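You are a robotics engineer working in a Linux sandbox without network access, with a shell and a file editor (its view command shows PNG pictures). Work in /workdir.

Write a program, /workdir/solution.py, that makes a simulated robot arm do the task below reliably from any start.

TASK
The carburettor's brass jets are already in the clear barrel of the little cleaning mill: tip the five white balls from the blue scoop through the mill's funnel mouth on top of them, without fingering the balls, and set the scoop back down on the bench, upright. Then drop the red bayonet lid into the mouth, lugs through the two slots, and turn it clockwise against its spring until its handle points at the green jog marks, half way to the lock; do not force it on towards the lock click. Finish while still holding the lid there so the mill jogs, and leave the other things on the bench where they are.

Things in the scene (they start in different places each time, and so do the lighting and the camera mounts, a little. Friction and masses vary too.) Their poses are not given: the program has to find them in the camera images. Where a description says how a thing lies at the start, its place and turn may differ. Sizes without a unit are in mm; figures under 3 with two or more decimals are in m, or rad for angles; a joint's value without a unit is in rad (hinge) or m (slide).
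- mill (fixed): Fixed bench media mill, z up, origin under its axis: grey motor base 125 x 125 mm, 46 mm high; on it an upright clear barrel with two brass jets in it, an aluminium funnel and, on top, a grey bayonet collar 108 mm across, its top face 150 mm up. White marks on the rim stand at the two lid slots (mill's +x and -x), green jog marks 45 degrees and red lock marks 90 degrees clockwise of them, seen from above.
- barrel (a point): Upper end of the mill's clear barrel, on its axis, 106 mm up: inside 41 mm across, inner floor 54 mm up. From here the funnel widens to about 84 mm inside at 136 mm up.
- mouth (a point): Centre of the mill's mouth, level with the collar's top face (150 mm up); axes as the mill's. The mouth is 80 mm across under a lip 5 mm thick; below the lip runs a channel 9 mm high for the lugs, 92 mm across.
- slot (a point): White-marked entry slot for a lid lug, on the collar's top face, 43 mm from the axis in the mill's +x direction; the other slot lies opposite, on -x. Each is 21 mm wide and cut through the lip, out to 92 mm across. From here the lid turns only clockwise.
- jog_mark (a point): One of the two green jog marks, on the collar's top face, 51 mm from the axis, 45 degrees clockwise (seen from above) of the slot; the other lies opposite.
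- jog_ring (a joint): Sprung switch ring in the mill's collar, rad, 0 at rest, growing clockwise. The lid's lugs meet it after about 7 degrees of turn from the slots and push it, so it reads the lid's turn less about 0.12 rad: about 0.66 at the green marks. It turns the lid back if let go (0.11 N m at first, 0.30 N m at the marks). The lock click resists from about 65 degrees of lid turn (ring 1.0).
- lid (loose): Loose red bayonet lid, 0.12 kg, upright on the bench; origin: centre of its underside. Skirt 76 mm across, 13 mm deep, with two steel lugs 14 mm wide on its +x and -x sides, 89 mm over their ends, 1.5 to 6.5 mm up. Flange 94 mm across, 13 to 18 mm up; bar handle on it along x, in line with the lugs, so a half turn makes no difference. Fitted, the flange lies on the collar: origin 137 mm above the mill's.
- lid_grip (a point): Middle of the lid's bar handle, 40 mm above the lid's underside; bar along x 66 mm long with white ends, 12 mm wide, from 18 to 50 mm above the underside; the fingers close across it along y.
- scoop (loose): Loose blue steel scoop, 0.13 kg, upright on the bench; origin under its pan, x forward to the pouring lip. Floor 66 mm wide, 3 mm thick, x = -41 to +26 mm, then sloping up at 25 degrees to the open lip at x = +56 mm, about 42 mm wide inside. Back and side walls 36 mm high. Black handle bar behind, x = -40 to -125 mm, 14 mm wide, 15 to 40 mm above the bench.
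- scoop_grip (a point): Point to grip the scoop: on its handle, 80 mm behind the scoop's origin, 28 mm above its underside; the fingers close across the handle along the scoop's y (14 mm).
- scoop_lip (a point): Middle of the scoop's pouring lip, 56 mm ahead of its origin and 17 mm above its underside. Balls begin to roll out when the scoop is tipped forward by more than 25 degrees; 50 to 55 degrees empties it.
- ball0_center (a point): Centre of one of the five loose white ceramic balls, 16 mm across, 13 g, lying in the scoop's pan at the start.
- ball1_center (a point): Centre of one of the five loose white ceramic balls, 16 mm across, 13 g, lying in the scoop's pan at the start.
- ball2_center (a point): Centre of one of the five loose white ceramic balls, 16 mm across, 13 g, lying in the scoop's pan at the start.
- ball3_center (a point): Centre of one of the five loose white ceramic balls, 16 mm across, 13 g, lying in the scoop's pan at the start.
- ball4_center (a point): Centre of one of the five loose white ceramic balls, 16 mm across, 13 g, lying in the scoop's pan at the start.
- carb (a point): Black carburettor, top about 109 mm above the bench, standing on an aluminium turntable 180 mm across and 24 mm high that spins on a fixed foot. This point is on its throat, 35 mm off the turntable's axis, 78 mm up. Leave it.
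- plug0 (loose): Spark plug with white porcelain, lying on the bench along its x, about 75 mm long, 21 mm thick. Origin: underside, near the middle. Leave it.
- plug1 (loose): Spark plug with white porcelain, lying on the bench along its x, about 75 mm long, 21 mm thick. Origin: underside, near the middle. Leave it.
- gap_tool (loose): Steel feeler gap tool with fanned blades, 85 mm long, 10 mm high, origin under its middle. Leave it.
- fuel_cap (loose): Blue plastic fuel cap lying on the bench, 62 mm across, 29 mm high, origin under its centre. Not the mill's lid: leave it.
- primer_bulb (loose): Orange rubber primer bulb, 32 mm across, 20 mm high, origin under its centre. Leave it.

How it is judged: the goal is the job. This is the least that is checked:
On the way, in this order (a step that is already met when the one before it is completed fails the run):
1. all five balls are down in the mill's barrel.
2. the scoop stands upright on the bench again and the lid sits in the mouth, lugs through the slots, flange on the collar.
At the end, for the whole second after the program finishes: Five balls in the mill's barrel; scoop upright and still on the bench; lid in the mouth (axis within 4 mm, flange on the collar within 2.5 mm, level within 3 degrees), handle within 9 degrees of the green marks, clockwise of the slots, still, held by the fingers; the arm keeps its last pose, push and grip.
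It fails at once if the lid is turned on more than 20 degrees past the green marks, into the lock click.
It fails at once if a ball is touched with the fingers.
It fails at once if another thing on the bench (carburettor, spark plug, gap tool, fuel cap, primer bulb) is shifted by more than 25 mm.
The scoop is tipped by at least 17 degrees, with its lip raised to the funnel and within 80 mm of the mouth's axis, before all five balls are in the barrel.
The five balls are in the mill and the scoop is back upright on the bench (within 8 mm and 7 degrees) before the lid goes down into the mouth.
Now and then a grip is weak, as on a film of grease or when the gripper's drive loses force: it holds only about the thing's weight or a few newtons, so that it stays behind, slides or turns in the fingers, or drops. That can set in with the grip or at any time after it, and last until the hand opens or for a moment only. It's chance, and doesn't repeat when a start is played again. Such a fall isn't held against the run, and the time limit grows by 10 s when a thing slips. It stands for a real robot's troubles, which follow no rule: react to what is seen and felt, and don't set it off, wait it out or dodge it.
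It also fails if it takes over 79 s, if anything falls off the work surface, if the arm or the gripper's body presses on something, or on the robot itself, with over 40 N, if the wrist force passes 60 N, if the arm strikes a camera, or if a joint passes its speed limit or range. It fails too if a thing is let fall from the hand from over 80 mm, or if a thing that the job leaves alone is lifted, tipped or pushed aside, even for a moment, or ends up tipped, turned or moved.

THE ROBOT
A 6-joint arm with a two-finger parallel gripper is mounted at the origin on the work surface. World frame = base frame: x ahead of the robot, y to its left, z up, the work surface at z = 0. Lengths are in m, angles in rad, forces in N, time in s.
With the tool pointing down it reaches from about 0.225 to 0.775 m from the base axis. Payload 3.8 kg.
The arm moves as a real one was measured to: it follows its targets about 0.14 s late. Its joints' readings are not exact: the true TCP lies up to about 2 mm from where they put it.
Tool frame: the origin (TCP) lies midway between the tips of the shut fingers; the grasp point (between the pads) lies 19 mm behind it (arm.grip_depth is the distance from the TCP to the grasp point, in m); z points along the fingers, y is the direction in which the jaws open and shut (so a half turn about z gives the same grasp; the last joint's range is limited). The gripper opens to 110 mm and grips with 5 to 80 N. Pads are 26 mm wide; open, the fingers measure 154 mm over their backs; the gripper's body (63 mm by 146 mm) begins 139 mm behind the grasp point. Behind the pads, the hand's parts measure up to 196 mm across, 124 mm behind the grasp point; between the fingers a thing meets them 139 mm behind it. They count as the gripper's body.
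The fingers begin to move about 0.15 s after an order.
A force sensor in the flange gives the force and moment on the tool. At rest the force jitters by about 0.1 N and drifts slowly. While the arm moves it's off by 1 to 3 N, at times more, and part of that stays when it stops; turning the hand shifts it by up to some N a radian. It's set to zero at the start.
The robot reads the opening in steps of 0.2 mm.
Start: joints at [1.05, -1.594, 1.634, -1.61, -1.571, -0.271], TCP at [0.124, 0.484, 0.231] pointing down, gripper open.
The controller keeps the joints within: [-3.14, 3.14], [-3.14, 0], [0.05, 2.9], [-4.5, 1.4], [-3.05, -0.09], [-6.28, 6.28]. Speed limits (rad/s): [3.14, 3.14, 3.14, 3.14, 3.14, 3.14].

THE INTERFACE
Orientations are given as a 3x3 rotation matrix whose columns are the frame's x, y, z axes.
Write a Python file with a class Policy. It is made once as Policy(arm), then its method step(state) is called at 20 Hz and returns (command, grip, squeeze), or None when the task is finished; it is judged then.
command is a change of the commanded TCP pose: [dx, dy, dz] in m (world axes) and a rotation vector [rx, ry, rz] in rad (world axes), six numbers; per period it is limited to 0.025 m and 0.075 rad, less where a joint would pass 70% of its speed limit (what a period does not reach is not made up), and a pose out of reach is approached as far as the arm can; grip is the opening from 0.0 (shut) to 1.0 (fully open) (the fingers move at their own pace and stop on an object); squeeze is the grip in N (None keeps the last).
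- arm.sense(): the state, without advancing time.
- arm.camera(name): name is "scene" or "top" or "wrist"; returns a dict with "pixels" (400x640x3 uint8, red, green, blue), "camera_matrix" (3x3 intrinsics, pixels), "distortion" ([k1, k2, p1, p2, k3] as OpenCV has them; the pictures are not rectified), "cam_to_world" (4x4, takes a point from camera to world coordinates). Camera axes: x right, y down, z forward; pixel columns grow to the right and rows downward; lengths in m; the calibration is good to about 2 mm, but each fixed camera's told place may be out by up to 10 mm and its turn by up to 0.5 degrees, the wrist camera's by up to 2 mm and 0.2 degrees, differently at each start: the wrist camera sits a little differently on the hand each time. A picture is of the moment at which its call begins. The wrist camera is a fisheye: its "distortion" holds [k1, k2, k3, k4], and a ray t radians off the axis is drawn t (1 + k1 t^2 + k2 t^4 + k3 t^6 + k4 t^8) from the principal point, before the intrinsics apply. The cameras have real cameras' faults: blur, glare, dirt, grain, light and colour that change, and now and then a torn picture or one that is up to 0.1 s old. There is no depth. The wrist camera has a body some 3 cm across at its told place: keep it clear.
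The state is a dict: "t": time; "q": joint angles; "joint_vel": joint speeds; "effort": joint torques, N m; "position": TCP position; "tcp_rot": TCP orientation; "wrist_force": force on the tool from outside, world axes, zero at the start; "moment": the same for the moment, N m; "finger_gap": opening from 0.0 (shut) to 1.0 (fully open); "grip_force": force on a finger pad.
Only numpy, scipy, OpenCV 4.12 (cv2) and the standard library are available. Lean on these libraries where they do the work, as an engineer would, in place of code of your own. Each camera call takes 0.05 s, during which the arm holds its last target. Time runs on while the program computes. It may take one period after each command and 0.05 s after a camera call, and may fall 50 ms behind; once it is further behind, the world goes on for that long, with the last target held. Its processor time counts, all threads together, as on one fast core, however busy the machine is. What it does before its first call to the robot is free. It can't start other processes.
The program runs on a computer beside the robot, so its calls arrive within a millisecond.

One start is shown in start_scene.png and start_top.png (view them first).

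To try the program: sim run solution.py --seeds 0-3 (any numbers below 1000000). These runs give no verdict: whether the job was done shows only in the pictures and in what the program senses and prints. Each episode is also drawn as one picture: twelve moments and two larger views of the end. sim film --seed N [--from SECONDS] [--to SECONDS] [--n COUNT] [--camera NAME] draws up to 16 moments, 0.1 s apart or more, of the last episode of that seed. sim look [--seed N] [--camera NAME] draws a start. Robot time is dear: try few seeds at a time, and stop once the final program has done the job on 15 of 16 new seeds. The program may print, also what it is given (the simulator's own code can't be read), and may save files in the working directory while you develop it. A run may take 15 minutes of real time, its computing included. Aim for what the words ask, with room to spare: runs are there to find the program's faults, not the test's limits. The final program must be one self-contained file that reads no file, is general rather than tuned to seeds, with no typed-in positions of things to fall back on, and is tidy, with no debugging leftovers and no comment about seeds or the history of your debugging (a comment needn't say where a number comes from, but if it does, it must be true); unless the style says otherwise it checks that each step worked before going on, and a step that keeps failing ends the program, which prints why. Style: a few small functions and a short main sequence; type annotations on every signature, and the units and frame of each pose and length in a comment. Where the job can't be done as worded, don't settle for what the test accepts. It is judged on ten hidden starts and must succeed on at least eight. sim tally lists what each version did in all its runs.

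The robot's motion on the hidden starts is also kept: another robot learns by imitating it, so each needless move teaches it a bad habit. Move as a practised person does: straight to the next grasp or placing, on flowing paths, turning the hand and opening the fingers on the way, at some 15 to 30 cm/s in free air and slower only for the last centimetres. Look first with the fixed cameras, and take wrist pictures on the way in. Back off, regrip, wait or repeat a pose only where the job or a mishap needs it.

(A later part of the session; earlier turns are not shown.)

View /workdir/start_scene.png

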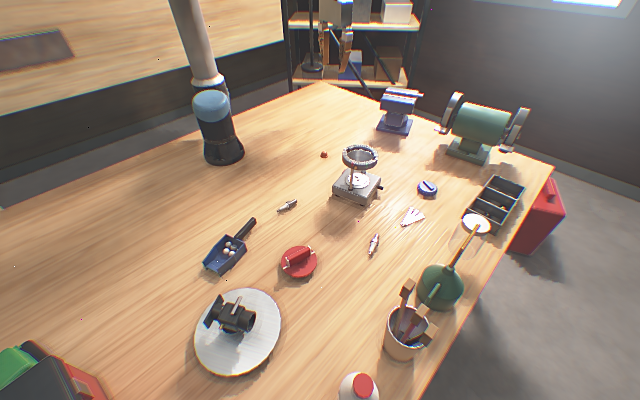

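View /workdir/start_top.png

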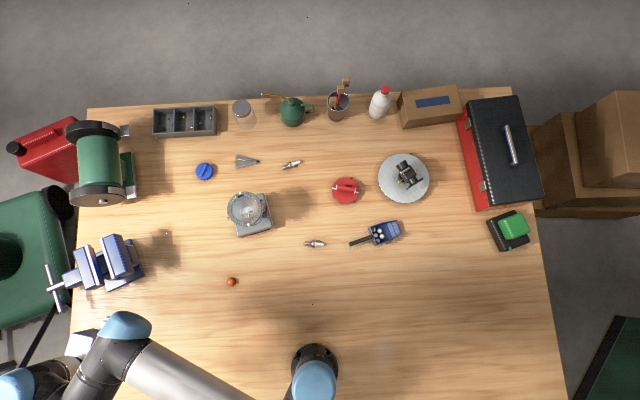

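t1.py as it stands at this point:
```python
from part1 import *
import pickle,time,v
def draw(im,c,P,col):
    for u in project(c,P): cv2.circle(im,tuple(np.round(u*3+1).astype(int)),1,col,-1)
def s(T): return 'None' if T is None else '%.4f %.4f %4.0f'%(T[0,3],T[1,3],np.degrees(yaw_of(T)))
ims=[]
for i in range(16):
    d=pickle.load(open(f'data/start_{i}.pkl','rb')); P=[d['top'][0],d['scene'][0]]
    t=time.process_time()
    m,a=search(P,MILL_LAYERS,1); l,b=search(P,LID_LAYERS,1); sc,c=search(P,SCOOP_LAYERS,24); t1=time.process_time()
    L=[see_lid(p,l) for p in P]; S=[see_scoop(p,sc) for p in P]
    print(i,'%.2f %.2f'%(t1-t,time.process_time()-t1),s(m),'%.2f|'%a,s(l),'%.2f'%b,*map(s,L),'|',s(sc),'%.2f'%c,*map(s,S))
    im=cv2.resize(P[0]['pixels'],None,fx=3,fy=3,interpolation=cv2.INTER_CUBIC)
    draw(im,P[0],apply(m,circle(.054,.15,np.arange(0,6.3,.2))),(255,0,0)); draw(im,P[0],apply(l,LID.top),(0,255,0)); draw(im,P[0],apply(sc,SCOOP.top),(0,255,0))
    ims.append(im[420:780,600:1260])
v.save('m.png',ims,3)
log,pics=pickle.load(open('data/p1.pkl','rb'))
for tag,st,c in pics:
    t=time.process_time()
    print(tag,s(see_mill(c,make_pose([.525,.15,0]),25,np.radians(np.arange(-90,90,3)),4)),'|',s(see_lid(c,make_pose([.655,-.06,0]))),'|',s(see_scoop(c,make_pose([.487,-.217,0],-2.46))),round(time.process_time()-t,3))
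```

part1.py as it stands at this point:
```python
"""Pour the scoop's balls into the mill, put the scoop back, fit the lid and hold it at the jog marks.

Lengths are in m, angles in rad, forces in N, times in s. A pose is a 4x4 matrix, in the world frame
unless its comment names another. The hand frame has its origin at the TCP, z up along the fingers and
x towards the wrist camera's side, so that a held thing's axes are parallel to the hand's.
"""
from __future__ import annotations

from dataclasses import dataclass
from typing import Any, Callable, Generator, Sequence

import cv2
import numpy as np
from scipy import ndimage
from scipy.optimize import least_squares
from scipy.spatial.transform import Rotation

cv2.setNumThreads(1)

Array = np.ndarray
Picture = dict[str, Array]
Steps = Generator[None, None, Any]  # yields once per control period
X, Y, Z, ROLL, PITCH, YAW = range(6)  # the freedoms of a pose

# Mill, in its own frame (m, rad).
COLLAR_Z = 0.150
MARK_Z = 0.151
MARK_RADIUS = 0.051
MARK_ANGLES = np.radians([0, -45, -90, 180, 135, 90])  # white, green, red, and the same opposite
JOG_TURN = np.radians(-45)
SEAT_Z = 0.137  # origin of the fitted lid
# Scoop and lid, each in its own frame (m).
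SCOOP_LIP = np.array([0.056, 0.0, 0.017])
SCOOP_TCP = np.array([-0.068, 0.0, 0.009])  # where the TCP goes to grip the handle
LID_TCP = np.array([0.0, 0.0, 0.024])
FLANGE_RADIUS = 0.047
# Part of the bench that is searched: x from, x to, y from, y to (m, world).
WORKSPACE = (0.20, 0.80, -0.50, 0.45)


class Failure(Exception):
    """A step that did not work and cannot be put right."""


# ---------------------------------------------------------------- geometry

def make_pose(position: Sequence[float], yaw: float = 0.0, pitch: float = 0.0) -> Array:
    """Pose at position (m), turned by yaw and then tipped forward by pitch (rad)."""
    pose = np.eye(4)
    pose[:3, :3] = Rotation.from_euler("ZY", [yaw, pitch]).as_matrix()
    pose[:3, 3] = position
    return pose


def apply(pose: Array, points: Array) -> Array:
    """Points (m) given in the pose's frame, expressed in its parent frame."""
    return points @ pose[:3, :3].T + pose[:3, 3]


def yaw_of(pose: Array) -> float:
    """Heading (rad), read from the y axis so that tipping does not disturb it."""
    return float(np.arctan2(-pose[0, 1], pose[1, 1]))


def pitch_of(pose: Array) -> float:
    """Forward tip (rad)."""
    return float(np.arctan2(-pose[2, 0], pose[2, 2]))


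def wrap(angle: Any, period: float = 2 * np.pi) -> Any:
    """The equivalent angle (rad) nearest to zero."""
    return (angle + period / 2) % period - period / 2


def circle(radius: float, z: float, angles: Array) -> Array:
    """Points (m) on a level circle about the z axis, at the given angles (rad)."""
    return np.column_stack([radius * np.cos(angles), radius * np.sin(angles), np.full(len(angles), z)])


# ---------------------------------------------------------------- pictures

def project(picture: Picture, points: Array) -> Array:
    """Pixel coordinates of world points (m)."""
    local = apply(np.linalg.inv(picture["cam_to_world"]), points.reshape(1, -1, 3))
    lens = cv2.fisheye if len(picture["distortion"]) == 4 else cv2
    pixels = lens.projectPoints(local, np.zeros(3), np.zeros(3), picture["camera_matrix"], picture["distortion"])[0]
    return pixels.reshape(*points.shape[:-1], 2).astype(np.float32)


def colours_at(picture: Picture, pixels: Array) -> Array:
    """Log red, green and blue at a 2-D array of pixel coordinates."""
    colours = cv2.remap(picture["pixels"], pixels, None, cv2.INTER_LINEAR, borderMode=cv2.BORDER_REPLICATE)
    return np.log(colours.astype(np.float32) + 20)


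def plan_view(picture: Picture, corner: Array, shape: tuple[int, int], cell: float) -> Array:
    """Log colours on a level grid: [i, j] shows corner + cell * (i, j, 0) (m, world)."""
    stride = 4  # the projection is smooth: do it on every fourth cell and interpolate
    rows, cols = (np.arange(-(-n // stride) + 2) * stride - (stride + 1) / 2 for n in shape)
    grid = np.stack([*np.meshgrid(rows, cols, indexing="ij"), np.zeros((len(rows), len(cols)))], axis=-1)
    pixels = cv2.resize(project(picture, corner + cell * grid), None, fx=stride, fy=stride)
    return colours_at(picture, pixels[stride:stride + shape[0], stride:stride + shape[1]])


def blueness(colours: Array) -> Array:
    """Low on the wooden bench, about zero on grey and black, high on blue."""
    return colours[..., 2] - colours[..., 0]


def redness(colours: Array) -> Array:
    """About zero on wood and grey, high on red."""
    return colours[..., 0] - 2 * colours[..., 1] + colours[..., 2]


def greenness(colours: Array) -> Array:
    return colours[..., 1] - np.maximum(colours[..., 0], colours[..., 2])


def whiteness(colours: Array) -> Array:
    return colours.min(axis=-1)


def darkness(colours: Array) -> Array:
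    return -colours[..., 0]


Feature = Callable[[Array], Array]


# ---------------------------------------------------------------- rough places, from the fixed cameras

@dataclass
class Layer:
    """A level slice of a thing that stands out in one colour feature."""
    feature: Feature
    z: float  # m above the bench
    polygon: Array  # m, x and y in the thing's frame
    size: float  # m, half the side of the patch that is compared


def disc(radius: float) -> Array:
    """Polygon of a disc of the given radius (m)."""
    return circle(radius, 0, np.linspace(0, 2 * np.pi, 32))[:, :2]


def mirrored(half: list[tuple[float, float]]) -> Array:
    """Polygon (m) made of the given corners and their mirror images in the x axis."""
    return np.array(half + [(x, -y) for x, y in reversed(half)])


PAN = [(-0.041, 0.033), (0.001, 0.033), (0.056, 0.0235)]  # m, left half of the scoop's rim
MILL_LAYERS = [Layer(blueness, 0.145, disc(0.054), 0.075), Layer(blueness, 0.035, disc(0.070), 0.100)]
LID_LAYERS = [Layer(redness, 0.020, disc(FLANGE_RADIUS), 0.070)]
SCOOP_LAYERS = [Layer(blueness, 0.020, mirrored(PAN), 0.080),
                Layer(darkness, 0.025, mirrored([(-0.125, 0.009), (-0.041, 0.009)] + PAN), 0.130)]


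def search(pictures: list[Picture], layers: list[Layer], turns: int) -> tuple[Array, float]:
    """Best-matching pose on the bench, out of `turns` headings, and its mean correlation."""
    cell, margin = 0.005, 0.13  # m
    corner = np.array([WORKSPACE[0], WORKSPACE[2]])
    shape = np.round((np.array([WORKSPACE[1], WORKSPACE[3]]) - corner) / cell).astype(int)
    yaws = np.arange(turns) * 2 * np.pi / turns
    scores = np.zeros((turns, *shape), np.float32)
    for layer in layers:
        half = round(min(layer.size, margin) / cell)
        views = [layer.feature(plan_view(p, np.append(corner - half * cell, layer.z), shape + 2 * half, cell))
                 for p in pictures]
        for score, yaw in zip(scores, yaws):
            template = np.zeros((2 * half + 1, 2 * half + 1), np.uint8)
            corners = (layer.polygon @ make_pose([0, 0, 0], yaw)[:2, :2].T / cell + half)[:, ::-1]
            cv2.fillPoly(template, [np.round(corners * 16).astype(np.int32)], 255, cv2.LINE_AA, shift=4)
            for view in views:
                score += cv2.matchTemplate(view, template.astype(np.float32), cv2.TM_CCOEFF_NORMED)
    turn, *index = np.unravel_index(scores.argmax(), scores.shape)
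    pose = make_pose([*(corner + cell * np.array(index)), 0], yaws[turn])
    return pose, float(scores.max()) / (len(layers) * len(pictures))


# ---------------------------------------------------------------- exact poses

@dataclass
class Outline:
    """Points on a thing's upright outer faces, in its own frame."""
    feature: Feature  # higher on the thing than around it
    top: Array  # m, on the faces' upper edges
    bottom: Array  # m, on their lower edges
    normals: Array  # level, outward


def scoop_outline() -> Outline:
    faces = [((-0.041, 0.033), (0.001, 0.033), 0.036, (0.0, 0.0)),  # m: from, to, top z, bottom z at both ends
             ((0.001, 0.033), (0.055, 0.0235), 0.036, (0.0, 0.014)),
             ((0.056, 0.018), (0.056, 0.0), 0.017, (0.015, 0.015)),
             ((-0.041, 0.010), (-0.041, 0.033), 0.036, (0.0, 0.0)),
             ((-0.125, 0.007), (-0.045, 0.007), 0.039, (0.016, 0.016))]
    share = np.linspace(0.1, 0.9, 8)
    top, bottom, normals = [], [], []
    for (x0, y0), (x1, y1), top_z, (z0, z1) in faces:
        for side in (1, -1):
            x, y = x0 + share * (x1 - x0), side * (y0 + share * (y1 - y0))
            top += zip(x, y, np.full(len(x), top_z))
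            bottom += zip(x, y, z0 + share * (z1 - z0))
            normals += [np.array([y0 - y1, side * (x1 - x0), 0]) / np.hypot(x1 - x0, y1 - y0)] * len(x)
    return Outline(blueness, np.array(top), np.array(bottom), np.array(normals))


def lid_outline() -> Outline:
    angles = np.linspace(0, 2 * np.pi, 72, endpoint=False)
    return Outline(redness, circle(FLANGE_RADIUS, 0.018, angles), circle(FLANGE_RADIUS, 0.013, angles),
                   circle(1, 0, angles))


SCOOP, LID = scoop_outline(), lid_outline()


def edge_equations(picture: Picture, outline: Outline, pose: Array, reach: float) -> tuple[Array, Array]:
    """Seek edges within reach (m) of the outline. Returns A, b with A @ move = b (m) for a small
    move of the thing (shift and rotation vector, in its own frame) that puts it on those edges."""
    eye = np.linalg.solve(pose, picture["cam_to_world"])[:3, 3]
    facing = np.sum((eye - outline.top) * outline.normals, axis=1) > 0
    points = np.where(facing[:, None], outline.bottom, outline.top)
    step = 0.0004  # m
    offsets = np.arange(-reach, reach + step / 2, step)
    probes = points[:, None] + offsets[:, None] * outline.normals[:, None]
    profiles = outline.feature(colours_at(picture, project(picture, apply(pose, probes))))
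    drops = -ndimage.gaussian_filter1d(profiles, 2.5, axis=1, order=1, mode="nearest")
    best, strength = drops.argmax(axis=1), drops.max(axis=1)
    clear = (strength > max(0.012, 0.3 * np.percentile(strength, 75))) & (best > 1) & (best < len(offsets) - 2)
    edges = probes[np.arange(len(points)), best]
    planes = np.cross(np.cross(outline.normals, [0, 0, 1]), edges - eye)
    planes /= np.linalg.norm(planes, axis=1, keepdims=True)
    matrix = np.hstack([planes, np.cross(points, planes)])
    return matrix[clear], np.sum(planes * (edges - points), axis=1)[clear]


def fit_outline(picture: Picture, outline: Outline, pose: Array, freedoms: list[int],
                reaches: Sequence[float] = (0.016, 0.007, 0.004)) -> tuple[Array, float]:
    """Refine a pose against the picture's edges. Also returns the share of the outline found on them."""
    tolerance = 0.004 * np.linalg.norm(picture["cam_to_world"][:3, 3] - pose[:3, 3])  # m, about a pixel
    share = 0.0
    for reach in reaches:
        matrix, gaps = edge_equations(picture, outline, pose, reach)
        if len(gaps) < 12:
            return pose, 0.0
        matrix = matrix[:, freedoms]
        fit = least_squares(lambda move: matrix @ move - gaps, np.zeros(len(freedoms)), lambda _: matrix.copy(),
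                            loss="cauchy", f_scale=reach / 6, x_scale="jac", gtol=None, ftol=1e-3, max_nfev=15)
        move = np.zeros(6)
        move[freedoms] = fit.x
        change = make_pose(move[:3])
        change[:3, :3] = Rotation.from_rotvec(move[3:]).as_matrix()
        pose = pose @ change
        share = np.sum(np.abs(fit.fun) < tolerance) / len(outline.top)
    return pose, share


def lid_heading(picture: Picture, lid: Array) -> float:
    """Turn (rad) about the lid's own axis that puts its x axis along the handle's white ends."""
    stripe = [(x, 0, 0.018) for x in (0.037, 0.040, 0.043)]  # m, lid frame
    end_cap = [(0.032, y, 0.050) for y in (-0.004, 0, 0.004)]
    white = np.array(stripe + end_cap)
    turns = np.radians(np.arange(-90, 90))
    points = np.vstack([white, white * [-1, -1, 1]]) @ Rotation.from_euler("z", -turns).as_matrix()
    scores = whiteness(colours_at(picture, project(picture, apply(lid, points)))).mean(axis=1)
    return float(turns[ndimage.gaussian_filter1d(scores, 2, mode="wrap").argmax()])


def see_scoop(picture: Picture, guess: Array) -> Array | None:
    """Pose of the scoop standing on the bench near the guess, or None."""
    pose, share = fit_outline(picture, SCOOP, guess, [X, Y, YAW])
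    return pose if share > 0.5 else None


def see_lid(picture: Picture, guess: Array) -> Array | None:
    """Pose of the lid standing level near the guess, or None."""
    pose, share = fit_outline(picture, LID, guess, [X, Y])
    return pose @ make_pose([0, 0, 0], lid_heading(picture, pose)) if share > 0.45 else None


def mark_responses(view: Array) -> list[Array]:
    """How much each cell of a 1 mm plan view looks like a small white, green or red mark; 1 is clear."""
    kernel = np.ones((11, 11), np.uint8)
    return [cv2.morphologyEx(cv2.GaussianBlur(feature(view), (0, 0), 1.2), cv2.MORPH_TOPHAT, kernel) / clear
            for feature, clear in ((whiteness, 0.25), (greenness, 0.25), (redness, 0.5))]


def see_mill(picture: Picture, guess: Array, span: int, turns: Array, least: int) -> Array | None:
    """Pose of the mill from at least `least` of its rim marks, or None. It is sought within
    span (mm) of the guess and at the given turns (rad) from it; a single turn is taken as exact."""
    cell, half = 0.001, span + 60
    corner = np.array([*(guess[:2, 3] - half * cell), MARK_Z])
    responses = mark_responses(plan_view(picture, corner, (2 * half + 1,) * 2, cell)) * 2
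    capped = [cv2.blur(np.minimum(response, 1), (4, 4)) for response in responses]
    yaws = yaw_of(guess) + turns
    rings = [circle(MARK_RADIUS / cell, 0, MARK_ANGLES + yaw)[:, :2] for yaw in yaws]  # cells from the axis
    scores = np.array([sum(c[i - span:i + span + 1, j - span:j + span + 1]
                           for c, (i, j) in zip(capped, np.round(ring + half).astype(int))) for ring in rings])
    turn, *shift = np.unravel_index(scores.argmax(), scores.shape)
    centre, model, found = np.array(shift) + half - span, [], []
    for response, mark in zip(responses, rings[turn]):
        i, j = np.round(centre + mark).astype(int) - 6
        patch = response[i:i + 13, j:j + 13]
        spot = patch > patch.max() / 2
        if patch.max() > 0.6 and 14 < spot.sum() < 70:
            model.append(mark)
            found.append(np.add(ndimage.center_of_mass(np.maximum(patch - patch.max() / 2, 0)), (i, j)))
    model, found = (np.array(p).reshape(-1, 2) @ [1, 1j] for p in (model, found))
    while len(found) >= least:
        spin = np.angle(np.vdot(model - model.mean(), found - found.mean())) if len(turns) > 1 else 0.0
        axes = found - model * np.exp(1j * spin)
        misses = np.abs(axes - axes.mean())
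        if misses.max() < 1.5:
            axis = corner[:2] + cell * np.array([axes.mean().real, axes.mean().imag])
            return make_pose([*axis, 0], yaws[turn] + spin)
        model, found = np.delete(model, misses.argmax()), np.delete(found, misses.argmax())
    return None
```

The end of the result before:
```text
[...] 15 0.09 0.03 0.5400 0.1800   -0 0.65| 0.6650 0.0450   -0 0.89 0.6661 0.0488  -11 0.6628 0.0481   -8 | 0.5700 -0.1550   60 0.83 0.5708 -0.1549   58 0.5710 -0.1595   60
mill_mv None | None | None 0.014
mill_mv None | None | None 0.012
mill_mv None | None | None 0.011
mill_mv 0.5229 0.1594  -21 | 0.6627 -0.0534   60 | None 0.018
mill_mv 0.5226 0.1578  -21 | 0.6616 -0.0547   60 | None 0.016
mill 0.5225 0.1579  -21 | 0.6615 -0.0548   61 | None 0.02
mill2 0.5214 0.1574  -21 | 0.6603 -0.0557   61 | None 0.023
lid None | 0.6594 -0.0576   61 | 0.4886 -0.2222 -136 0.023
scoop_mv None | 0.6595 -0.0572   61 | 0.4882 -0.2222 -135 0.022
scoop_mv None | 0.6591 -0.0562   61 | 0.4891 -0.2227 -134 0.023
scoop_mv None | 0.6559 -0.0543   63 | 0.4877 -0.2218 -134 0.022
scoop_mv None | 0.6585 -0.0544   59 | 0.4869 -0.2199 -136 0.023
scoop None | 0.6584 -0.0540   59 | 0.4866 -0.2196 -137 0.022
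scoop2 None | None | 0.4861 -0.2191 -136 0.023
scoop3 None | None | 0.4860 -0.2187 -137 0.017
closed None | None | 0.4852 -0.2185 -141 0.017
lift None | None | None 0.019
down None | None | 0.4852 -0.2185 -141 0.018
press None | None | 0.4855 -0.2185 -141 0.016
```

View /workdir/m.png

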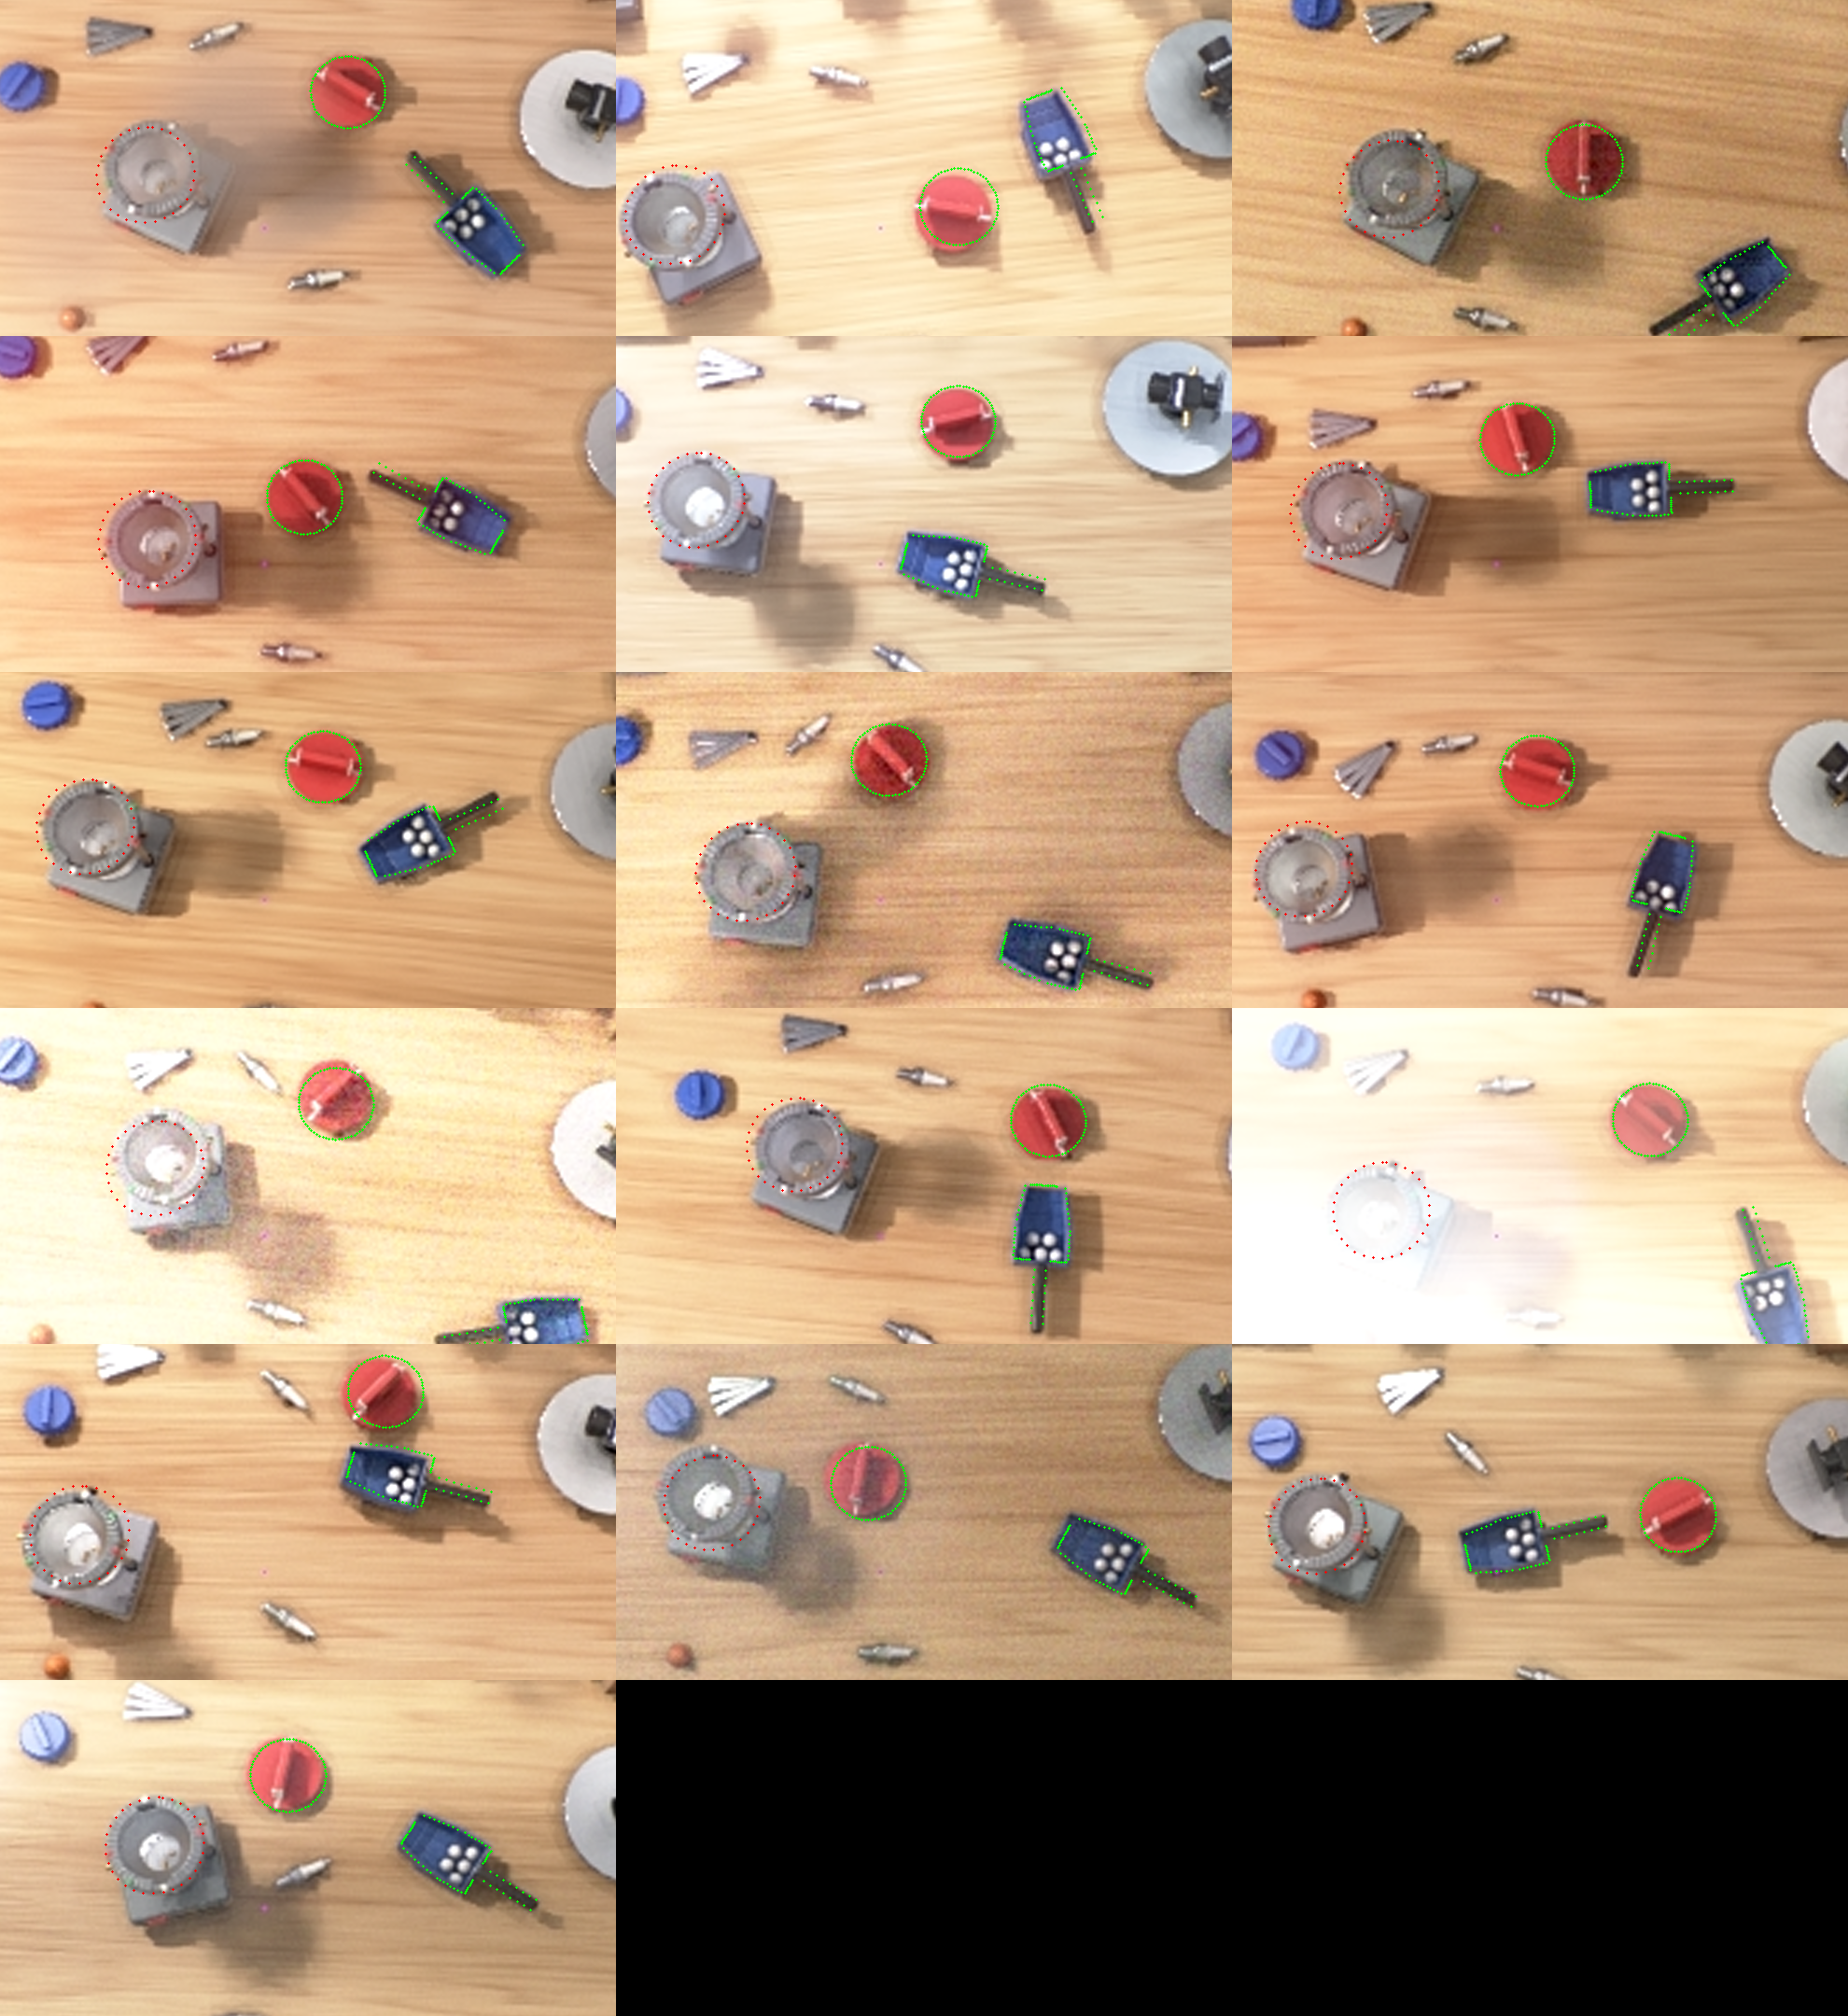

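```bash
cd /workdir; python3 - <<'E'
s=open('part1.py').read()
a=s.index("        matrix = matrix[:, freedoms]"); b=s.index("        change = make_pose(move[:3])")
s=s[:a]+'''        matrix = matrix[:, freedoms] / reach
        fit = least_squares(lambda move: matrix @ move - gaps / reach, np.zeros(len(freedoms)),
                            lambda _: matrix.copy(), loss="soft_l1", f_scale=0.1, x_scale="jac", max_nfev=15)
        move = np.zeros(6)
        move[freedoms] = fit.x
'''+s[b:]
s=s.replace("np.abs(fit.fun) < tolerance","np.abs(fit.fun) * reach < tolerance")
open('part1.py','w').write(s)
E
python3 t1.py | cut -c1-170 | sed -n '11,14p;20,40p'
cat > part2.py <<'E'


# ---------------------------------------------------------------- the hand

PERIOD = 0.05
SPEED = 0.19  # m/s, mean over a stroke in free air
TURN_RATE = 0.85  # rad/s, mean over a stroke
FULL_GAP = 0.110  # m
OPEN_GAP = 0.044  # m, clears either handle
SQUEEZE = 60.0  # N
TOOL_IN_HAND = np.diag([-1.0, 1.0, -1.0])
AXES = ("x", "y", "z", "yaw", "pitch")


class Slip(Exception):
    """The held thing has moved in the fingers or left them."""


class Hand:
    """Moves the hand by overlapping smooth strokes in x, y, z (m, world), yaw and pitch (rad).

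    x, y, z are the TCP's at zero pitch; pitch tips the hand about `pivot` (m, hand frame)."""

    def __init__(self, arm: Any) -> None:
        self.arm = arm
        self.state = arm.sense()
        self.target = self.pose()
        self.now = np.array([*self.target[:3, 3], yaw_of(self.target), 0.0])
        self.goal = self.now.copy()
        self.strokes: list[tuple[Array, int, int]] = []  # change, first period, number of periods
        self.pivot = np.zeros(3)
        self.tick = 0
        self.gap = FULL_GAP  # m, as ordered
        self.camera = np.linalg.solve(self.pose(), arm.camera("wrist")["cam_to_world"])  # hand frame

    def pose(self, picture: Picture | None = None) -> Array:
        """The hand's measured pose, now or when a wrist picture was taken."""
        if picture is not None:
            return picture["cam_to_world"] @ np.linalg.inv(self.camera)
        pose = make_pose(self.state["position"])
        pose[:3, :3] = self.state["tcp_rot"] @ TOOL_IN_HAND
        return pose

    def finger_gap(self) -> float:
        """Measured opening (m)."""
        return self.state["finger_gap"] * FULL_GAP

    def look(self) -> Picture:
        return self.arm.camera("wrist")

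    def can_see(self, point: Array) -> bool:
        """Whether a world point (m) is near the wrist camera and in the clear part of its view."""
        x, y, z = apply(np.linalg.inv(self.pose() @ self.camera), point)
        return 0 < z and np.linalg.norm([x, y, z]) < 0.45 and abs(x) < 0.9 * z and -0.7 * z < y < 0.1 * z

    def glide(self, duration: float, delay: float = 0.0, **goal: float) -> None:
        """Add a stroke to new goal coordinates, starting after delay and lasting duration (s)."""
        change = np.array([goal.get(axis, old) - old for axis, old in zip(AXES, self.goal)])
        self.strokes.append((change, self.tick + round(delay / PERIOD), max(1, round(duration / PERIOD))))
        self.goal += change

    def halt(self) -> None:
        self.strokes.clear()
        self.goal = self.now.copy()

    def time_left(self) -> float:
        """Time (s) until the last stroke ends."""
        return max([start + count - self.tick for _, start, count in self.strokes], default=0) * PERIOD

    def command(self) -> Array:
        """Advance the strokes by one period; returns the change of the TCP's target (m, rad, world)."""
        self.tick += 1
        self.strokes = [stroke for stroke in self.strokes if stroke[1] + stroke[2] > self.tick]
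        self.now = self.goal - sum(change * (1 + np.cos(np.pi * max(self.tick - start, 0) / count)) / 2
                                   for change, start, count in self.strokes)
        target = (make_pose(self.now[:3], self.now[3]) @ make_pose(self.pivot, 0, self.now[4])
                  @ make_pose(-self.pivot))
        shift = target[:3, 3] - self.target[:3, 3]
        turn = Rotation.from_matrix(target[:3, :3] @ self.target[:3, :3].T).as_rotvec()
        self.target = target
        return np.concatenate([shift, turn])

    def nearest_yaw(self, yaw: float, period: float = 2 * np.pi) -> float:
        """The equivalent heading (rad) that needs least turning and suits the last joint's range."""
        options = self.goal[3] + wrap(yaw - self.goal[3], period) + period * np.array([0, -1, 1])
        return float(next(option for option in options if abs(option) < 4.7))


def wait(duration: float) -> Steps:
    for _ in range(round(duration / PERIOD)):
        yield


def plan_travel(hand: Hand, position: Array, yaw: float, height: float) -> float:
    """Plan an arch: up to TCP height (m), across, and down to a TCP position (m) and yaw (rad).
    Returns the time (s) at which the hand is over the position."""
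    rise, fall = height - hand.goal[2], height - position[2]
    across = max(np.linalg.norm(position[:2] - hand.goal[:2]) / SPEED, abs(yaw - hand.goal[3]) / TURN_RATE, 1.2)
    rise_time, fall_time = (0.5 + abs(distance) / SPEED for distance in (rise, fall))
    start = 0.48 * rise_time if rise > 0.02 else 0.0
    hand.glide(rise_time, z=height)
    hand.glide(across, start, x=position[0], y=position[1], yaw=yaw)
    if fall > 0:
        hand.glide(fall_time, start + across - 0.45 * fall_time, z=position[2])
    return start + across


def press_down(hand: Hand, lowest: float, force: float, guard: Callable[[], None]) -> Steps:
    """Lower the TCP slowly until it meets force (N) or reaches lowest (m). Returns whether it touched."""
    recent = [hand.state["wrist_force"][2]]
    while hand.pose()[2, 3] > lowest + 0.0005:
        hand.glide(PERIOD, z=max(hand.goal[2] - 0.016 * PERIOD, lowest))
        yield
        guard()
        if hand.state["wrist_force"][2] - np.median(recent) > force:
            hand.halt()
            hand.glide(PERIOD, z=hand.pose()[2, 3])
            return True
        recent.append(hand.state["wrist_force"][2])
    return False


# ---------------------------------------------------------------- the job

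class Job:
    """What is known of the three things, and the steps of the task."""

    def __init__(self, arm: Any) -> None:
        self.hand = Hand(arm)
        pictures = [arm.camera("top"), arm.camera("scene")]
        self.mill = locate(pictures, "mill", MILL_LAYERS, 1, None)
        self.scoop = locate(pictures, "scoop", SCOOP_LAYERS, 24, see_scoop)
        self.lid = locate(pictures, "lid", LID_LAYERS, 1, see_lid)
        self.mill_sightings: list[Array] = []
        self.held = np.eye(4)  # the held thing's pose in the hand frame

    def run(self) -> Steps:
        hand = self.hand
        self.scoop = yield from self.grasp(self.scoop, SCOOP_TCP, see_scoop, 2 * np.pi, hand.goal[2])
        yield from self.lift_off(SCOOP)
        yield from self.pour()
        yield from self.put_back()
        self.lid = yield from self.grasp(self.lid, LID_TCP, see_lid, np.pi, 0.10)
        yield from self.lift_off(LID)
        yield from self.insert()
        yield from self.turn()

    def sight_mill(self, picture: Picture) -> None:
        sighting = see_mill(picture, self.mill, 22, np.radians(np.arange(-90, 90, 3)), 4)
        LOG('mill', sighting)
        if sighting is not None:
            self.mill_sightings.append(sighting)
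            yaws = np.array([yaw_of(s) for s in self.mill_sightings])
            yaw = yaws[-1] + np.median(wrap(yaws - yaws[-1], np.pi))
            self.mill = make_pose(np.median([s[:3, 3] for s in self.mill_sightings], axis=0), yaw)

    def grasp(self, thing: Array, grip: Array, see: Callable, period: float, height: float) -> Steps:
        hand = self.hand
        hand.gap = OPEN_GAP
        over = plan_travel(hand, apply(thing, grip), hand.nearest_yaw(yaw_of(thing), period), height)
        for step in range(round((over - 0.5) / PERIOD)):
            if step % 8 == 0 and len(self.mill_sightings) < 3 and hand.can_see(apply(self.mill, np.array([0, 0, COLLAR_Z]))):
                self.sight_mill(hand.look())
            yield
        for _ in range(4):
            seen = see(hand.look(), thing)
            LOG('thing', seen)
            if seen is not None:
                thing = seen
                x, y, _ = apply(thing, grip)
                hand.glide(0.4, x=x, y=y, yaw=hand.nearest_yaw(yaw_of(thing), period))
            yield from wait(0.2)
        yield from wait(hand.time_left())
        hand.gap = 0.0
        yield from wait(0.45)
        self.held = make_pose(-grip)
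        return make_pose(apply(make_pose(hand.goal[:3], hand.goal[3]), -grip), hand.goal[3])

    def measure(self, picture: Picture, outline: Outline) -> Array:
        pose, share = fit_outline(picture, outline, self.hand.pose(picture) @ self.held, [X, Y, Z, PITCH] if outline is SCOOP else [X, Y, Z], (0.008, 0.004))
        held = np.linalg.solve(self.hand.pose(picture), pose)
        LOG('held', held, share)
        return held

    def lift_off(self, outline: Outline) -> Steps:
        hand = self.hand
        self.held = self.measure(hand.look(), outline)
        hand.glide(0.5, z=hand.goal[2] + 0.015)
        yield from wait(0.4)
        self.measure(hand.look(), outline)

    def pour_place(self, yaw: float) -> Array:
        return apply(make_pose([*self.mill[:2, 3], COLLAR_Z + 0.032], yaw), np.array([-0.018, 0, 0]) - self.hand.pivot)

    def pour(self) -> Steps:
        hand = self.hand
        hand.pivot = SCOOP_LIP - SCOOP_TCP
        bearing = np.arctan2(self.mill[1, 3], self.mill[0, 3])
        side = np.sign(wrap(bearing - np.arctan2(self.scoop[1, 3], self.scoop[0, 3])))
        middle = bearing + side * np.radians(105)
        yaw = hand.nearest_yaw(middle + np.clip(wrap(hand.goal[3] - middle), -0.55, 0.55))
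        place = self.pour_place(yaw)
        over = plan_travel(hand, place, yaw, place[2])
        for step in range(round((over - 0.3) / PERIOD)):
            if step % 10 == 9:
                self.measure(hand.look(), SCOOP)
            yield
        hand.glide(2.6, pitch=np.radians(55))
        hand.glide(1.2, 0.6, z=place[2] - 0.024)
        for _ in range(4):
            self.sight_mill(hand.look())
            x, y, _ = self.pour_place(yaw)
            hand.glide(0.5, x=x, y=y)
            yield from wait(0.25)
        while hand.time_left():
            self.measure(hand.look(), SCOOP)
            yield from wait(0.25)
        yield from wait(0.3)
        self.measure(hand.look(), SCOOP)
        hand.glide(1.3, pitch=0)
        hand.glide(0.7, z=place[2])
        yield from wait(0.5)
        for _ in range(4):
            self.sight_mill(hand.look())
            yield from wait(0.15)

    def put_back(self) -> Steps:
        hand = self.hand
        place = apply(self.scoop, SCOOP_TCP)
        plan_travel(hand, place + [0, 0, 0.003], yaw_of(self.scoop) + round((hand.goal[3] - yaw_of(self.scoop)) / (2 * np.pi)) * 2 * np.pi, hand.goal[2])
        step = 0
        while hand.time_left():
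            step += 1
            if step % 10 == 9:
                self.measure(hand.look(), SCOOP)
            yield
        touched = yield from press_down(hand, place[2] - 0.002, 2.5, lambda: None)
        LOG('touched', None, touched)
        hand.gap = OPEN_GAP
        yield from wait(0.3)
        LOG('thing', see_scoop(hand.look(), self.scoop))

    def insert(self) -> Steps:
        hand = self.hand
        yaw = hand.nearest_yaw(yaw_of(self.mill), np.pi)
        place = apply(make_pose([*self.mill[:2, 3], COLLAR_Z + 0.035], yaw), -self.held[:3, 3])
        over = plan_travel(hand, place, yaw, place[2])
        for step in range(round((over - 0.2) / PERIOD)):
            if step % 10 == 9:
                self.measure(hand.look(), LID)
            yield
        hand.glide(1.0, z=place[2] - 0.030)
        yield from wait(0.3)
        for _ in range(4):
            picture = hand.look()
            self.held = self.measure(picture, LID)
            lid = hand.pose(picture) @ self.held
            cv2.fillConvexPoly(picture["pixels"], np.round(project(picture, apply(lid, LID.top + 0.002 * LID.normals))).astype(np.int32), (0, 0, 0))
            mill = see_mill(picture, self.mill, 7, np.zeros(1), 2)
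            LOG('mill2', mill)
            if mill is not None:
                x, y, _ = apply(make_pose(mill[:3, 3], yaw), -self.held[:3, 3])
                hand.glide(0.25, x=x, y=y)
            yield from wait(0.15)
        yield from wait(hand.time_left())
        touched = yield from press_down(hand, SEAT_Z + LID_TCP[2] - 0.006, 4, lambda: None)
        LOG('touched', None, touched)
        self.measure(hand.look(), LID)

    def turn(self) -> Steps:
        hand = self.hand
        hand.glide(1.3, yaw=hand.goal[3] + JOG_TURN)
        yield from wait(1.6)
        picture = hand.look()
        held = self.measure(picture, LID)
        LOG('heading', None, np.degrees(lid_heading(picture, hand.pose(picture) @ held)))


def locate(pictures: list[Picture], name: str, layers: list[Layer], turns: int, see: Callable | None) -> Array:
    pose, score = search(pictures, layers, turns)
    if score < 0.35:
        raise Failure(f"cannot find the {name}")
    for picture in pictures if see else []:
        seen = see(picture, pose)
        if seen is not None:
            return make_pose((seen[:3, 3] + pose[:3, 3]) / 2, yaw_of(seen))
    return pose


class Policy:
    def __init__(self, arm: Any) -> None:
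        self.arm = arm
        self.job: Job | None = None

    def step(self, state: dict[str, Any]) -> tuple[Array, float, float] | None:
        try:
            if self.job is None:
                self.job = Job(self.arm)
                self.steps = self.job.run()
            hand = self.job.hand
            hand.state = state
            next(self.steps)
        except StopIteration:
            return None
        except Failure as failure:
            print(f"Stopped: {failure}")
            return None
        return hand.command(), hand.gap / FULL_GAP, SQUEEZE
E
cat > harness.py <<'E'


import pickle, os, time
_f=None; _t=[0]
def _w(*a): pickle.dump(a,_f); _f.flush()
def LOG(tag,T=None,*x):
    _w('log',_t[0],'%s %s %s'%(tag,'-' if T is None else '%.1f %.1f %.1f yaw %.1f pitch %.1f'%(*(T[:3,3]*1000),np.degrees(yaw_of(T)),np.degrees(pitch_of(T))),' '.join('%.3f'%v if isinstance(v,float) else str(v) for v in x)))
class _Arm:
    def __init__(s,a): s.a=a
    def sense(s): return s.a.sense()
    def camera(s,n):
        p=s.a.camera(n); _w('pic',_t[0],n,p); return p
_P=Policy
class Policy(_P):
    def __init__(s,arm):
        global _f
        os.makedirs('/workdir/runs',exist_ok=True)
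        for k in range(10000):
            try: _f=open(f'/workdir/runs/{k}.pkl','xb'); break
            except FileExistsError: pass
        print('run',k); super().__init__(_Arm(arm))
    def step(s,st):
        _t[0]=st['t']; r=super().step(st); _w('st',st['t'],st,r); return r
E
cat > show.py <<'E'
import pickle,sys,numpy as np
def load(k):
    f=open(f'runs/{k}.pkl','rb');R=[]
    while True:
        try:R.append(pickle.load(f))
        except Exception: return R
if __name__=='__main__':
    np.set_printoptions(precision=2,suppress=True,linewidth=200)
    R=load(sys.argv[1]); a,b=(map(float,sys.argv[2:4]) if len(sys.argv)>3 else (0,-1))
    for r in R:
        if r[0]=='log' and (b<0 or a<=r[1]<=b): print('%.2f'%r[1],r[2])
        if r[0]=='st' and a<=r[1]<=b: s=r[2]; print('   %.2f'%r[1],(s['position']*1000).round(1),s['wrist_force'].round(1),s['moment'],'gap %.1f F %.1f'%(s['finger_gap']*110,s['grip_force']))
E
cat part1.py part2.py harness.py > dev.py; time sim run dev.py --seeds 0-1; python3 show.py 0; python3 show.py 1
```

```text
10 0.10 0.04 0.5550 0.1600   -0 0.71| 0.6450 -0.1300   -0 0.89 0.6409 -0.1308   29 0.6485 -0.1267   30 | 0.5050 -0.1300   -0 0.81 0.5009 -0.1329   -2 0.5082 -0.1296    1
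11 0.10 0.04 0.4650 0.1800   -0 0.60| 0.6000 -0.1300   -0 0.85 0.5982 -0.1273   47 0.6061 -0.1352   48 | 0.3700 -0.2750 -165 0.83 0.3648 -0.2724 -161 0.3738 -0.2863 -163
12 0.08 0.03 0.4900 0.2500   -0 0.65| 0.7000 -0.0900   -0 0.84 0.6964 -0.0815  -44 0.7029 -0.0934  -43 | 0.5900 -0.1000   75 0.77 0.5863 -0.0951   79 0.5953 -0.1068   75
13 0.12 0.05 0.5450 0.2400   -0 0.71| 0.5950 0.0750   -0 0.85 0.6003 0.0828  -11 0.5885 0.0737   -9 | 0.4950 -0.2150   60 0.82 0.5009 -0.2114   63 0.4910 -0.2202   61
mill_mv 0.5229 0.1594  -21 | 0.6623 -0.0530   61 | None 0.021
mill_mv 0.5226 0.1578  -21 | 0.6615 -0.0544   60 | None 0.026
mill 0.5225 0.1579  -21 | 0.6615 -0.0547   61 | None 0.032
mill2 0.5214 0.1574  -21 | 0.6603 -0.0557   61 | None 0.034
lid None | 0.6594 -0.0575   61 | 0.4886 -0.2222 -136 0.034
scoop_mv None | 0.6594 -0.0571   61 | 0.4884 -0.2223 -136 0.035
scoop_mv None | 0.6592 -0.0560   61 | 0.4891 -0.2226 -135 0.035
scoop_mv None | 0.6563 -0.0546   63 | 0.4879 -0.2216 -134 0.033
scoop_mv None | 0.6585 -0.0545   59 | 0.4869 -0.2197 -135 0.026
scoop None | 0.6585 -0.0539   59 | 0.4867 -0.2196 -136 0.028
scoop2 None | None | 0.4862 -0.2191 -136 0.029
scoop3 None | None | 0.4860 -0.2188 -137 0.02
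closed None | None | 0.4852 -0.2185 -141 0.019
lift None | None | None 0.015
down None | None | 0.4852 -0.2185 -141 0.018
press None | None | 0.4855 -0.2185 -141 0.019
seed 0: ran (27.65 s)
  peaks (forces smoothed over 0.04 s; joint_speed as a share of its limit): {'wrist_N': 20.74, 'joint_speed': 0.57}
  printed:
    run 1
seed 1: ran (27.7 s)
  peaks (forces smoothed over 0.04 s; joint_speed as a share of its limit): {'wrist_N': 9.18, 'joint_speed': 0.44}
  printed:
    run 0
seed 0 drawn, picture: /workdir/pics/film_19_0.png
seed 1 drawn, picture: /workdir/pics/film_19_1.png
2 run
2.15 mill - 
3.85 thing 585.7 -188.1 0.0 yaw 14.0 pitch -0.0 
4.10 thing 585.6 -188.4 0.0 yaw 13.6 pitch -0.0 
4.35 thing 585.3 -188.4 0.0 yaw 12.8 pitch -0.0 
4.60 thing 585.1 -188.4 0.0 yaw 13.4 pitch -0.0 
5.90 held 68.3 1.5 -8.5 yaw 0.0 pitch -0.5 0.800
6.35 held 68.3 1.5 -9.0 yaw 0.0 pitch -0.7 0.787
6.85 held 68.4 1.5 -9.0 yaw 0.0 pitch 0.0 0.812
7.40 held 68.7 1.4 -9.4 yaw -0.0 pitch 0.4 0.787
7.95 held 68.8 1.5 -8.6 yaw -0.0 pitch 0.0 0.812
8.50 held 68.5 1.3 -9.3 yaw 0.0 pitch 1.1 0.787
8.70 mill 506.3 253.1 0.0 yaw 21.7 pitch -0.0 
9.00 mill 507.4 252.6 0.0 yaw 21.8 pitch -0.0 
9.30 mill 507.5 252.5 0.0 yaw 21.7 pitch -0.0 
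9.60 mill 507.5 252.5 0.0 yaw 21.6 pitch -0.0 
9.90 held 67.9 1.4 -8.8 yaw 0.0 pitch 2.3 0.750
10.20 held 68.1 1.4 -9.4 yaw 0.0 pitch 1.9 0.750
10.50 held 71.4 1.5 -7.7 yaw 0.0 pitch -4.3 0.650
10.80 held 68.4 1.5 -8.4 yaw 0.0 pitch 2.0 0.662
11.10 held 68.9 1.5 -8.1 yaw 0.0 pitch 0.7 0.750
11.40 held 68.9 1.5 -8.0 yaw 0.0 pitch 0.9 0.750
11.70 held 69.0 1.5 -7.8 yaw 0.0 pitch -0.3 0.800
12.30 held 69.0 1.4 -8.0 yaw 0.0 pitch -0.5 0.738
12.85 mill 507.4 253.1 0.0 yaw 21.4 pitch -0.0 
13.05 mill 507.2 253.2 0.0 yaw 21.2 pitch -0.0 
13.25 mill 507.2 253.0 0.0 yaw 21.4 pitch -0.0 
13.45 mill 507.2 252.9 0.0 yaw 21.5 pitch -0.0 
14.05 held 68.8 1.5 -7.8 yaw 0.0 pitch 0.2 0.775
14.60 held 69.1 1.3 -7.9 yaw -0.0 pitch -0.7 0.787
15.15 held 69.5 1.5 -7.9 yaw -0.0 pitch -1.6 0.812
15.70 held 69.2 1.5 -8.4 yaw 0.0 pitch -0.8 0.800
16.25 held 69.0 1.7 -7.5 yaw 0.0 pitch -1.7 0.800
16.75 touched - True
17.05 thing 585.9 -186.6 0.0 yaw 13.0 pitch -0.0 
18.30 thing - 
18.55 thing 505.8 -52.0 0.0 yaw 76.0 pitch -0.0 
18.80 thing 507.1 -54.3 0.0 yaw 75.0 pitch -0.0 
19.05 thing 507.7 -57.2 0.0 yaw 74.0 pitch -0.0 
19.95 held -1.1 1.4 -27.1 yaw -0.0 pitch 0.0 0.556
20.40 held -1.3 1.3 -27.7 yaw -0.0 pitch 0.0 0.556
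20.90 held -1.5 1.2 -28.2 yaw -0.0 pitch -0.0 0.556
21.45 held -1.6 0.8 -29.9 yaw -0.0 pitch -0.0 0.556
22.00 held -1.6 0.9 -29.4 yaw -0.0 pitch 0.0 0.556
22.55 held -1.1 1.5 -28.4 yaw -0.0 pitch -0.0 0.569
23.05 held -0.9 1.5 -27.7 yaw -0.0 pitch -0.0 0.583
23.05 mill2 510.6 255.7 0.0 yaw 21.6 pitch -0.0 
23.25 held -0.7 1.6 -27.2 yaw -0.0 pitch -0.0 0.556
23.25 mill2 510.6 256.3 0.0 yaw 21.6 pitch -0.0 
23.45 held -0.7 1.5 -26.9 yaw -0.0 pitch -0.0 0.514
23.45 mill2 511.4 257.0 0.0 yaw 21.6 pitch -0.0 
23.65 held -0.3 1.7 -26.5 yaw -0.0 pitch -0.0 0.528
23.65 mill2 511.8 256.0 0.0 yaw 21.6 pitch -0.0 
24.70 touched - True
24.70 held -0.2 1.7 -22.6 yaw -0.0 pitch -0.0 0.514
26.35 held -0.1 1.3 -23.4 yaw -0.0 pitch 0.0 0.556
26.35 heading - 1.000
3.75 thing 488.6 -220.3 0.0 yaw -135.0 pitch -0.0 
4.00 thing 487.6 -220.3 0.0 yaw -135.6 pitch -0.0 
4.25 thing 487.5 -220.0 0.0 yaw -135.7 pitch -0.0 
4.50 thing 486.9 -219.7 0.0 yaw -135.5 pitch -0.0 
5.80 held 67.8 -0.3 -8.2 yaw -0.0 pitch 0.5 0.775
6.25 held 67.8 -0.3 -8.5 yaw -0.0 pitch 0.9 0.762
6.75 held 67.4 -0.5 -9.5 yaw 0.0 pitch 1.9 0.775
7.30 held 68.0 -0.8 -11.6 yaw -0.0 pitch 0.7 0.812
7.85 held 67.1 -0.5 -8.8 yaw -0.0 pitch 2.2 0.775
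8.35 mill - 
8.65 mill 523.8 156.7 0.0 yaw -21.7 pitch 0.0 
8.95 mill 523.8 156.3 0.0 yaw -21.4 pitch 0.0 
9.25 mill 523.5 156.1 0.0 yaw -21.4 pitch 0.0 
9.55 held 64.1 0.2 -17.3 yaw -0.0 pitch 8.6 0.700
9.85 held 65.7 0.0 -14.5 yaw -0.0 pitch 5.7 0.713
10.15 held 68.8 0.7 -17.2 yaw 0.0 pitch -2.0 0.688
10.45 held 69.2 0.6 -10.5 yaw -0.0 pitch -2.9 0.637
10.75 held 68.2 0.2 -6.5 yaw -0.0 pitch -0.1 0.762
11.05 held 70.2 0.6 -11.6 yaw -0.0 pitch -7.6 0.738
11.35 held 68.2 0.2 -6.3 yaw -0.0 pitch 0.1 0.750
11.95 held 69.7 0.4 -10.4 yaw -0.0 pitch -5.3 0.637
12.50 mill 522.7 156.9 0.0 yaw -21.3 pitch 0.0 
12.70 mill 522.8 156.7 0.0 yaw -21.4 pitch 0.0 
12.90 mill 522.9 156.6 0.0 yaw -21.2 pitch 0.0 
13.10 mill 523.0 156.4 0.0 yaw -21.4 pitch 0.0 
13.70 held 68.7 0.1 -9.3 yaw -0.0 pitch -0.1 0.750
14.25 held 68.2 -0.0 -8.4 yaw -0.0 pitch 0.7 0.787
14.80 held 68.6 -0.2 -10.1 yaw -0.0 pitch -0.0 0.800
15.35 held 68.4 -0.3 -9.7 yaw -0.0 pitch 0.9 0.787
16.05 touched - True
16.35 thing 485.8 -220.9 0.0 yaw -135.8 pitch -0.0 
17.55 thing 658.2 -56.7 0.0 yaw 59.0 pitch -0.0 
17.80 thing 659.1 -56.5 0.0 yaw 60.0 pitch -0.0 
18.05 thing 659.3 -56.0 0.0 yaw 61.0 pitch -0.0 
18.30 thing 659.1 -55.6 0.0 yaw 61.0 pitch -0.0 
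19.20 held -0.8 -0.6 -25.4 yaw 0.0 pitch 0.0 0.569
19.65 held -1.1 -0.7 -25.5 yaw 0.0 pitch -0.0 0.569
20.15 held -1.3 -0.9 -26.1 yaw 0.0 pitch -0.0 0.569
20.70 held -1.5 -1.1 -26.2 yaw 0.0 pitch -0.0 0.569
21.25 held -0.9 -1.4 -24.6 yaw 0.0 pitch 0.0 0.542
21.80 held -1.2 -0.8 -28.2 yaw 0.0 pitch 0.0 0.569
22.35 held -1.0 -0.3 -27.0 yaw 0.0 pitch -0.0 0.556
22.35 mill2 523.2 159.4 0.0 yaw -21.4 pitch 0.0 
22.55 held -0.8 -0.2 -26.6 yaw 0.0 pitch -0.0 0.500
22.55 mill2 523.2 159.2 0.0 yaw -21.4 pitch 0.0 
22.75 held -0.8 -0.1 -26.1 yaw 0.0 pitch 0.0 0.514
22.75 mill2 522.8 159.9 0.0 yaw -21.4 pitch 0.0 
22.95 held -0.7 0.0 -25.4 yaw -0.0 pitch 0.0 0.556
22.95 mill2 523.0 158.0 0.0 yaw -21.4 pitch 0.0 
24.65 touched - True
24.65 held -0.6 -0.0 -24.0 yaw -0.0 pitch 0.0 0.528
26.30 held -0.6 -0.4 -24.8 yaw -0.0 pitch 0.0 0.569
26.30 heading - 2.000

real	1m15.344s
user	0m0.045s
sys	0m0.013s
```

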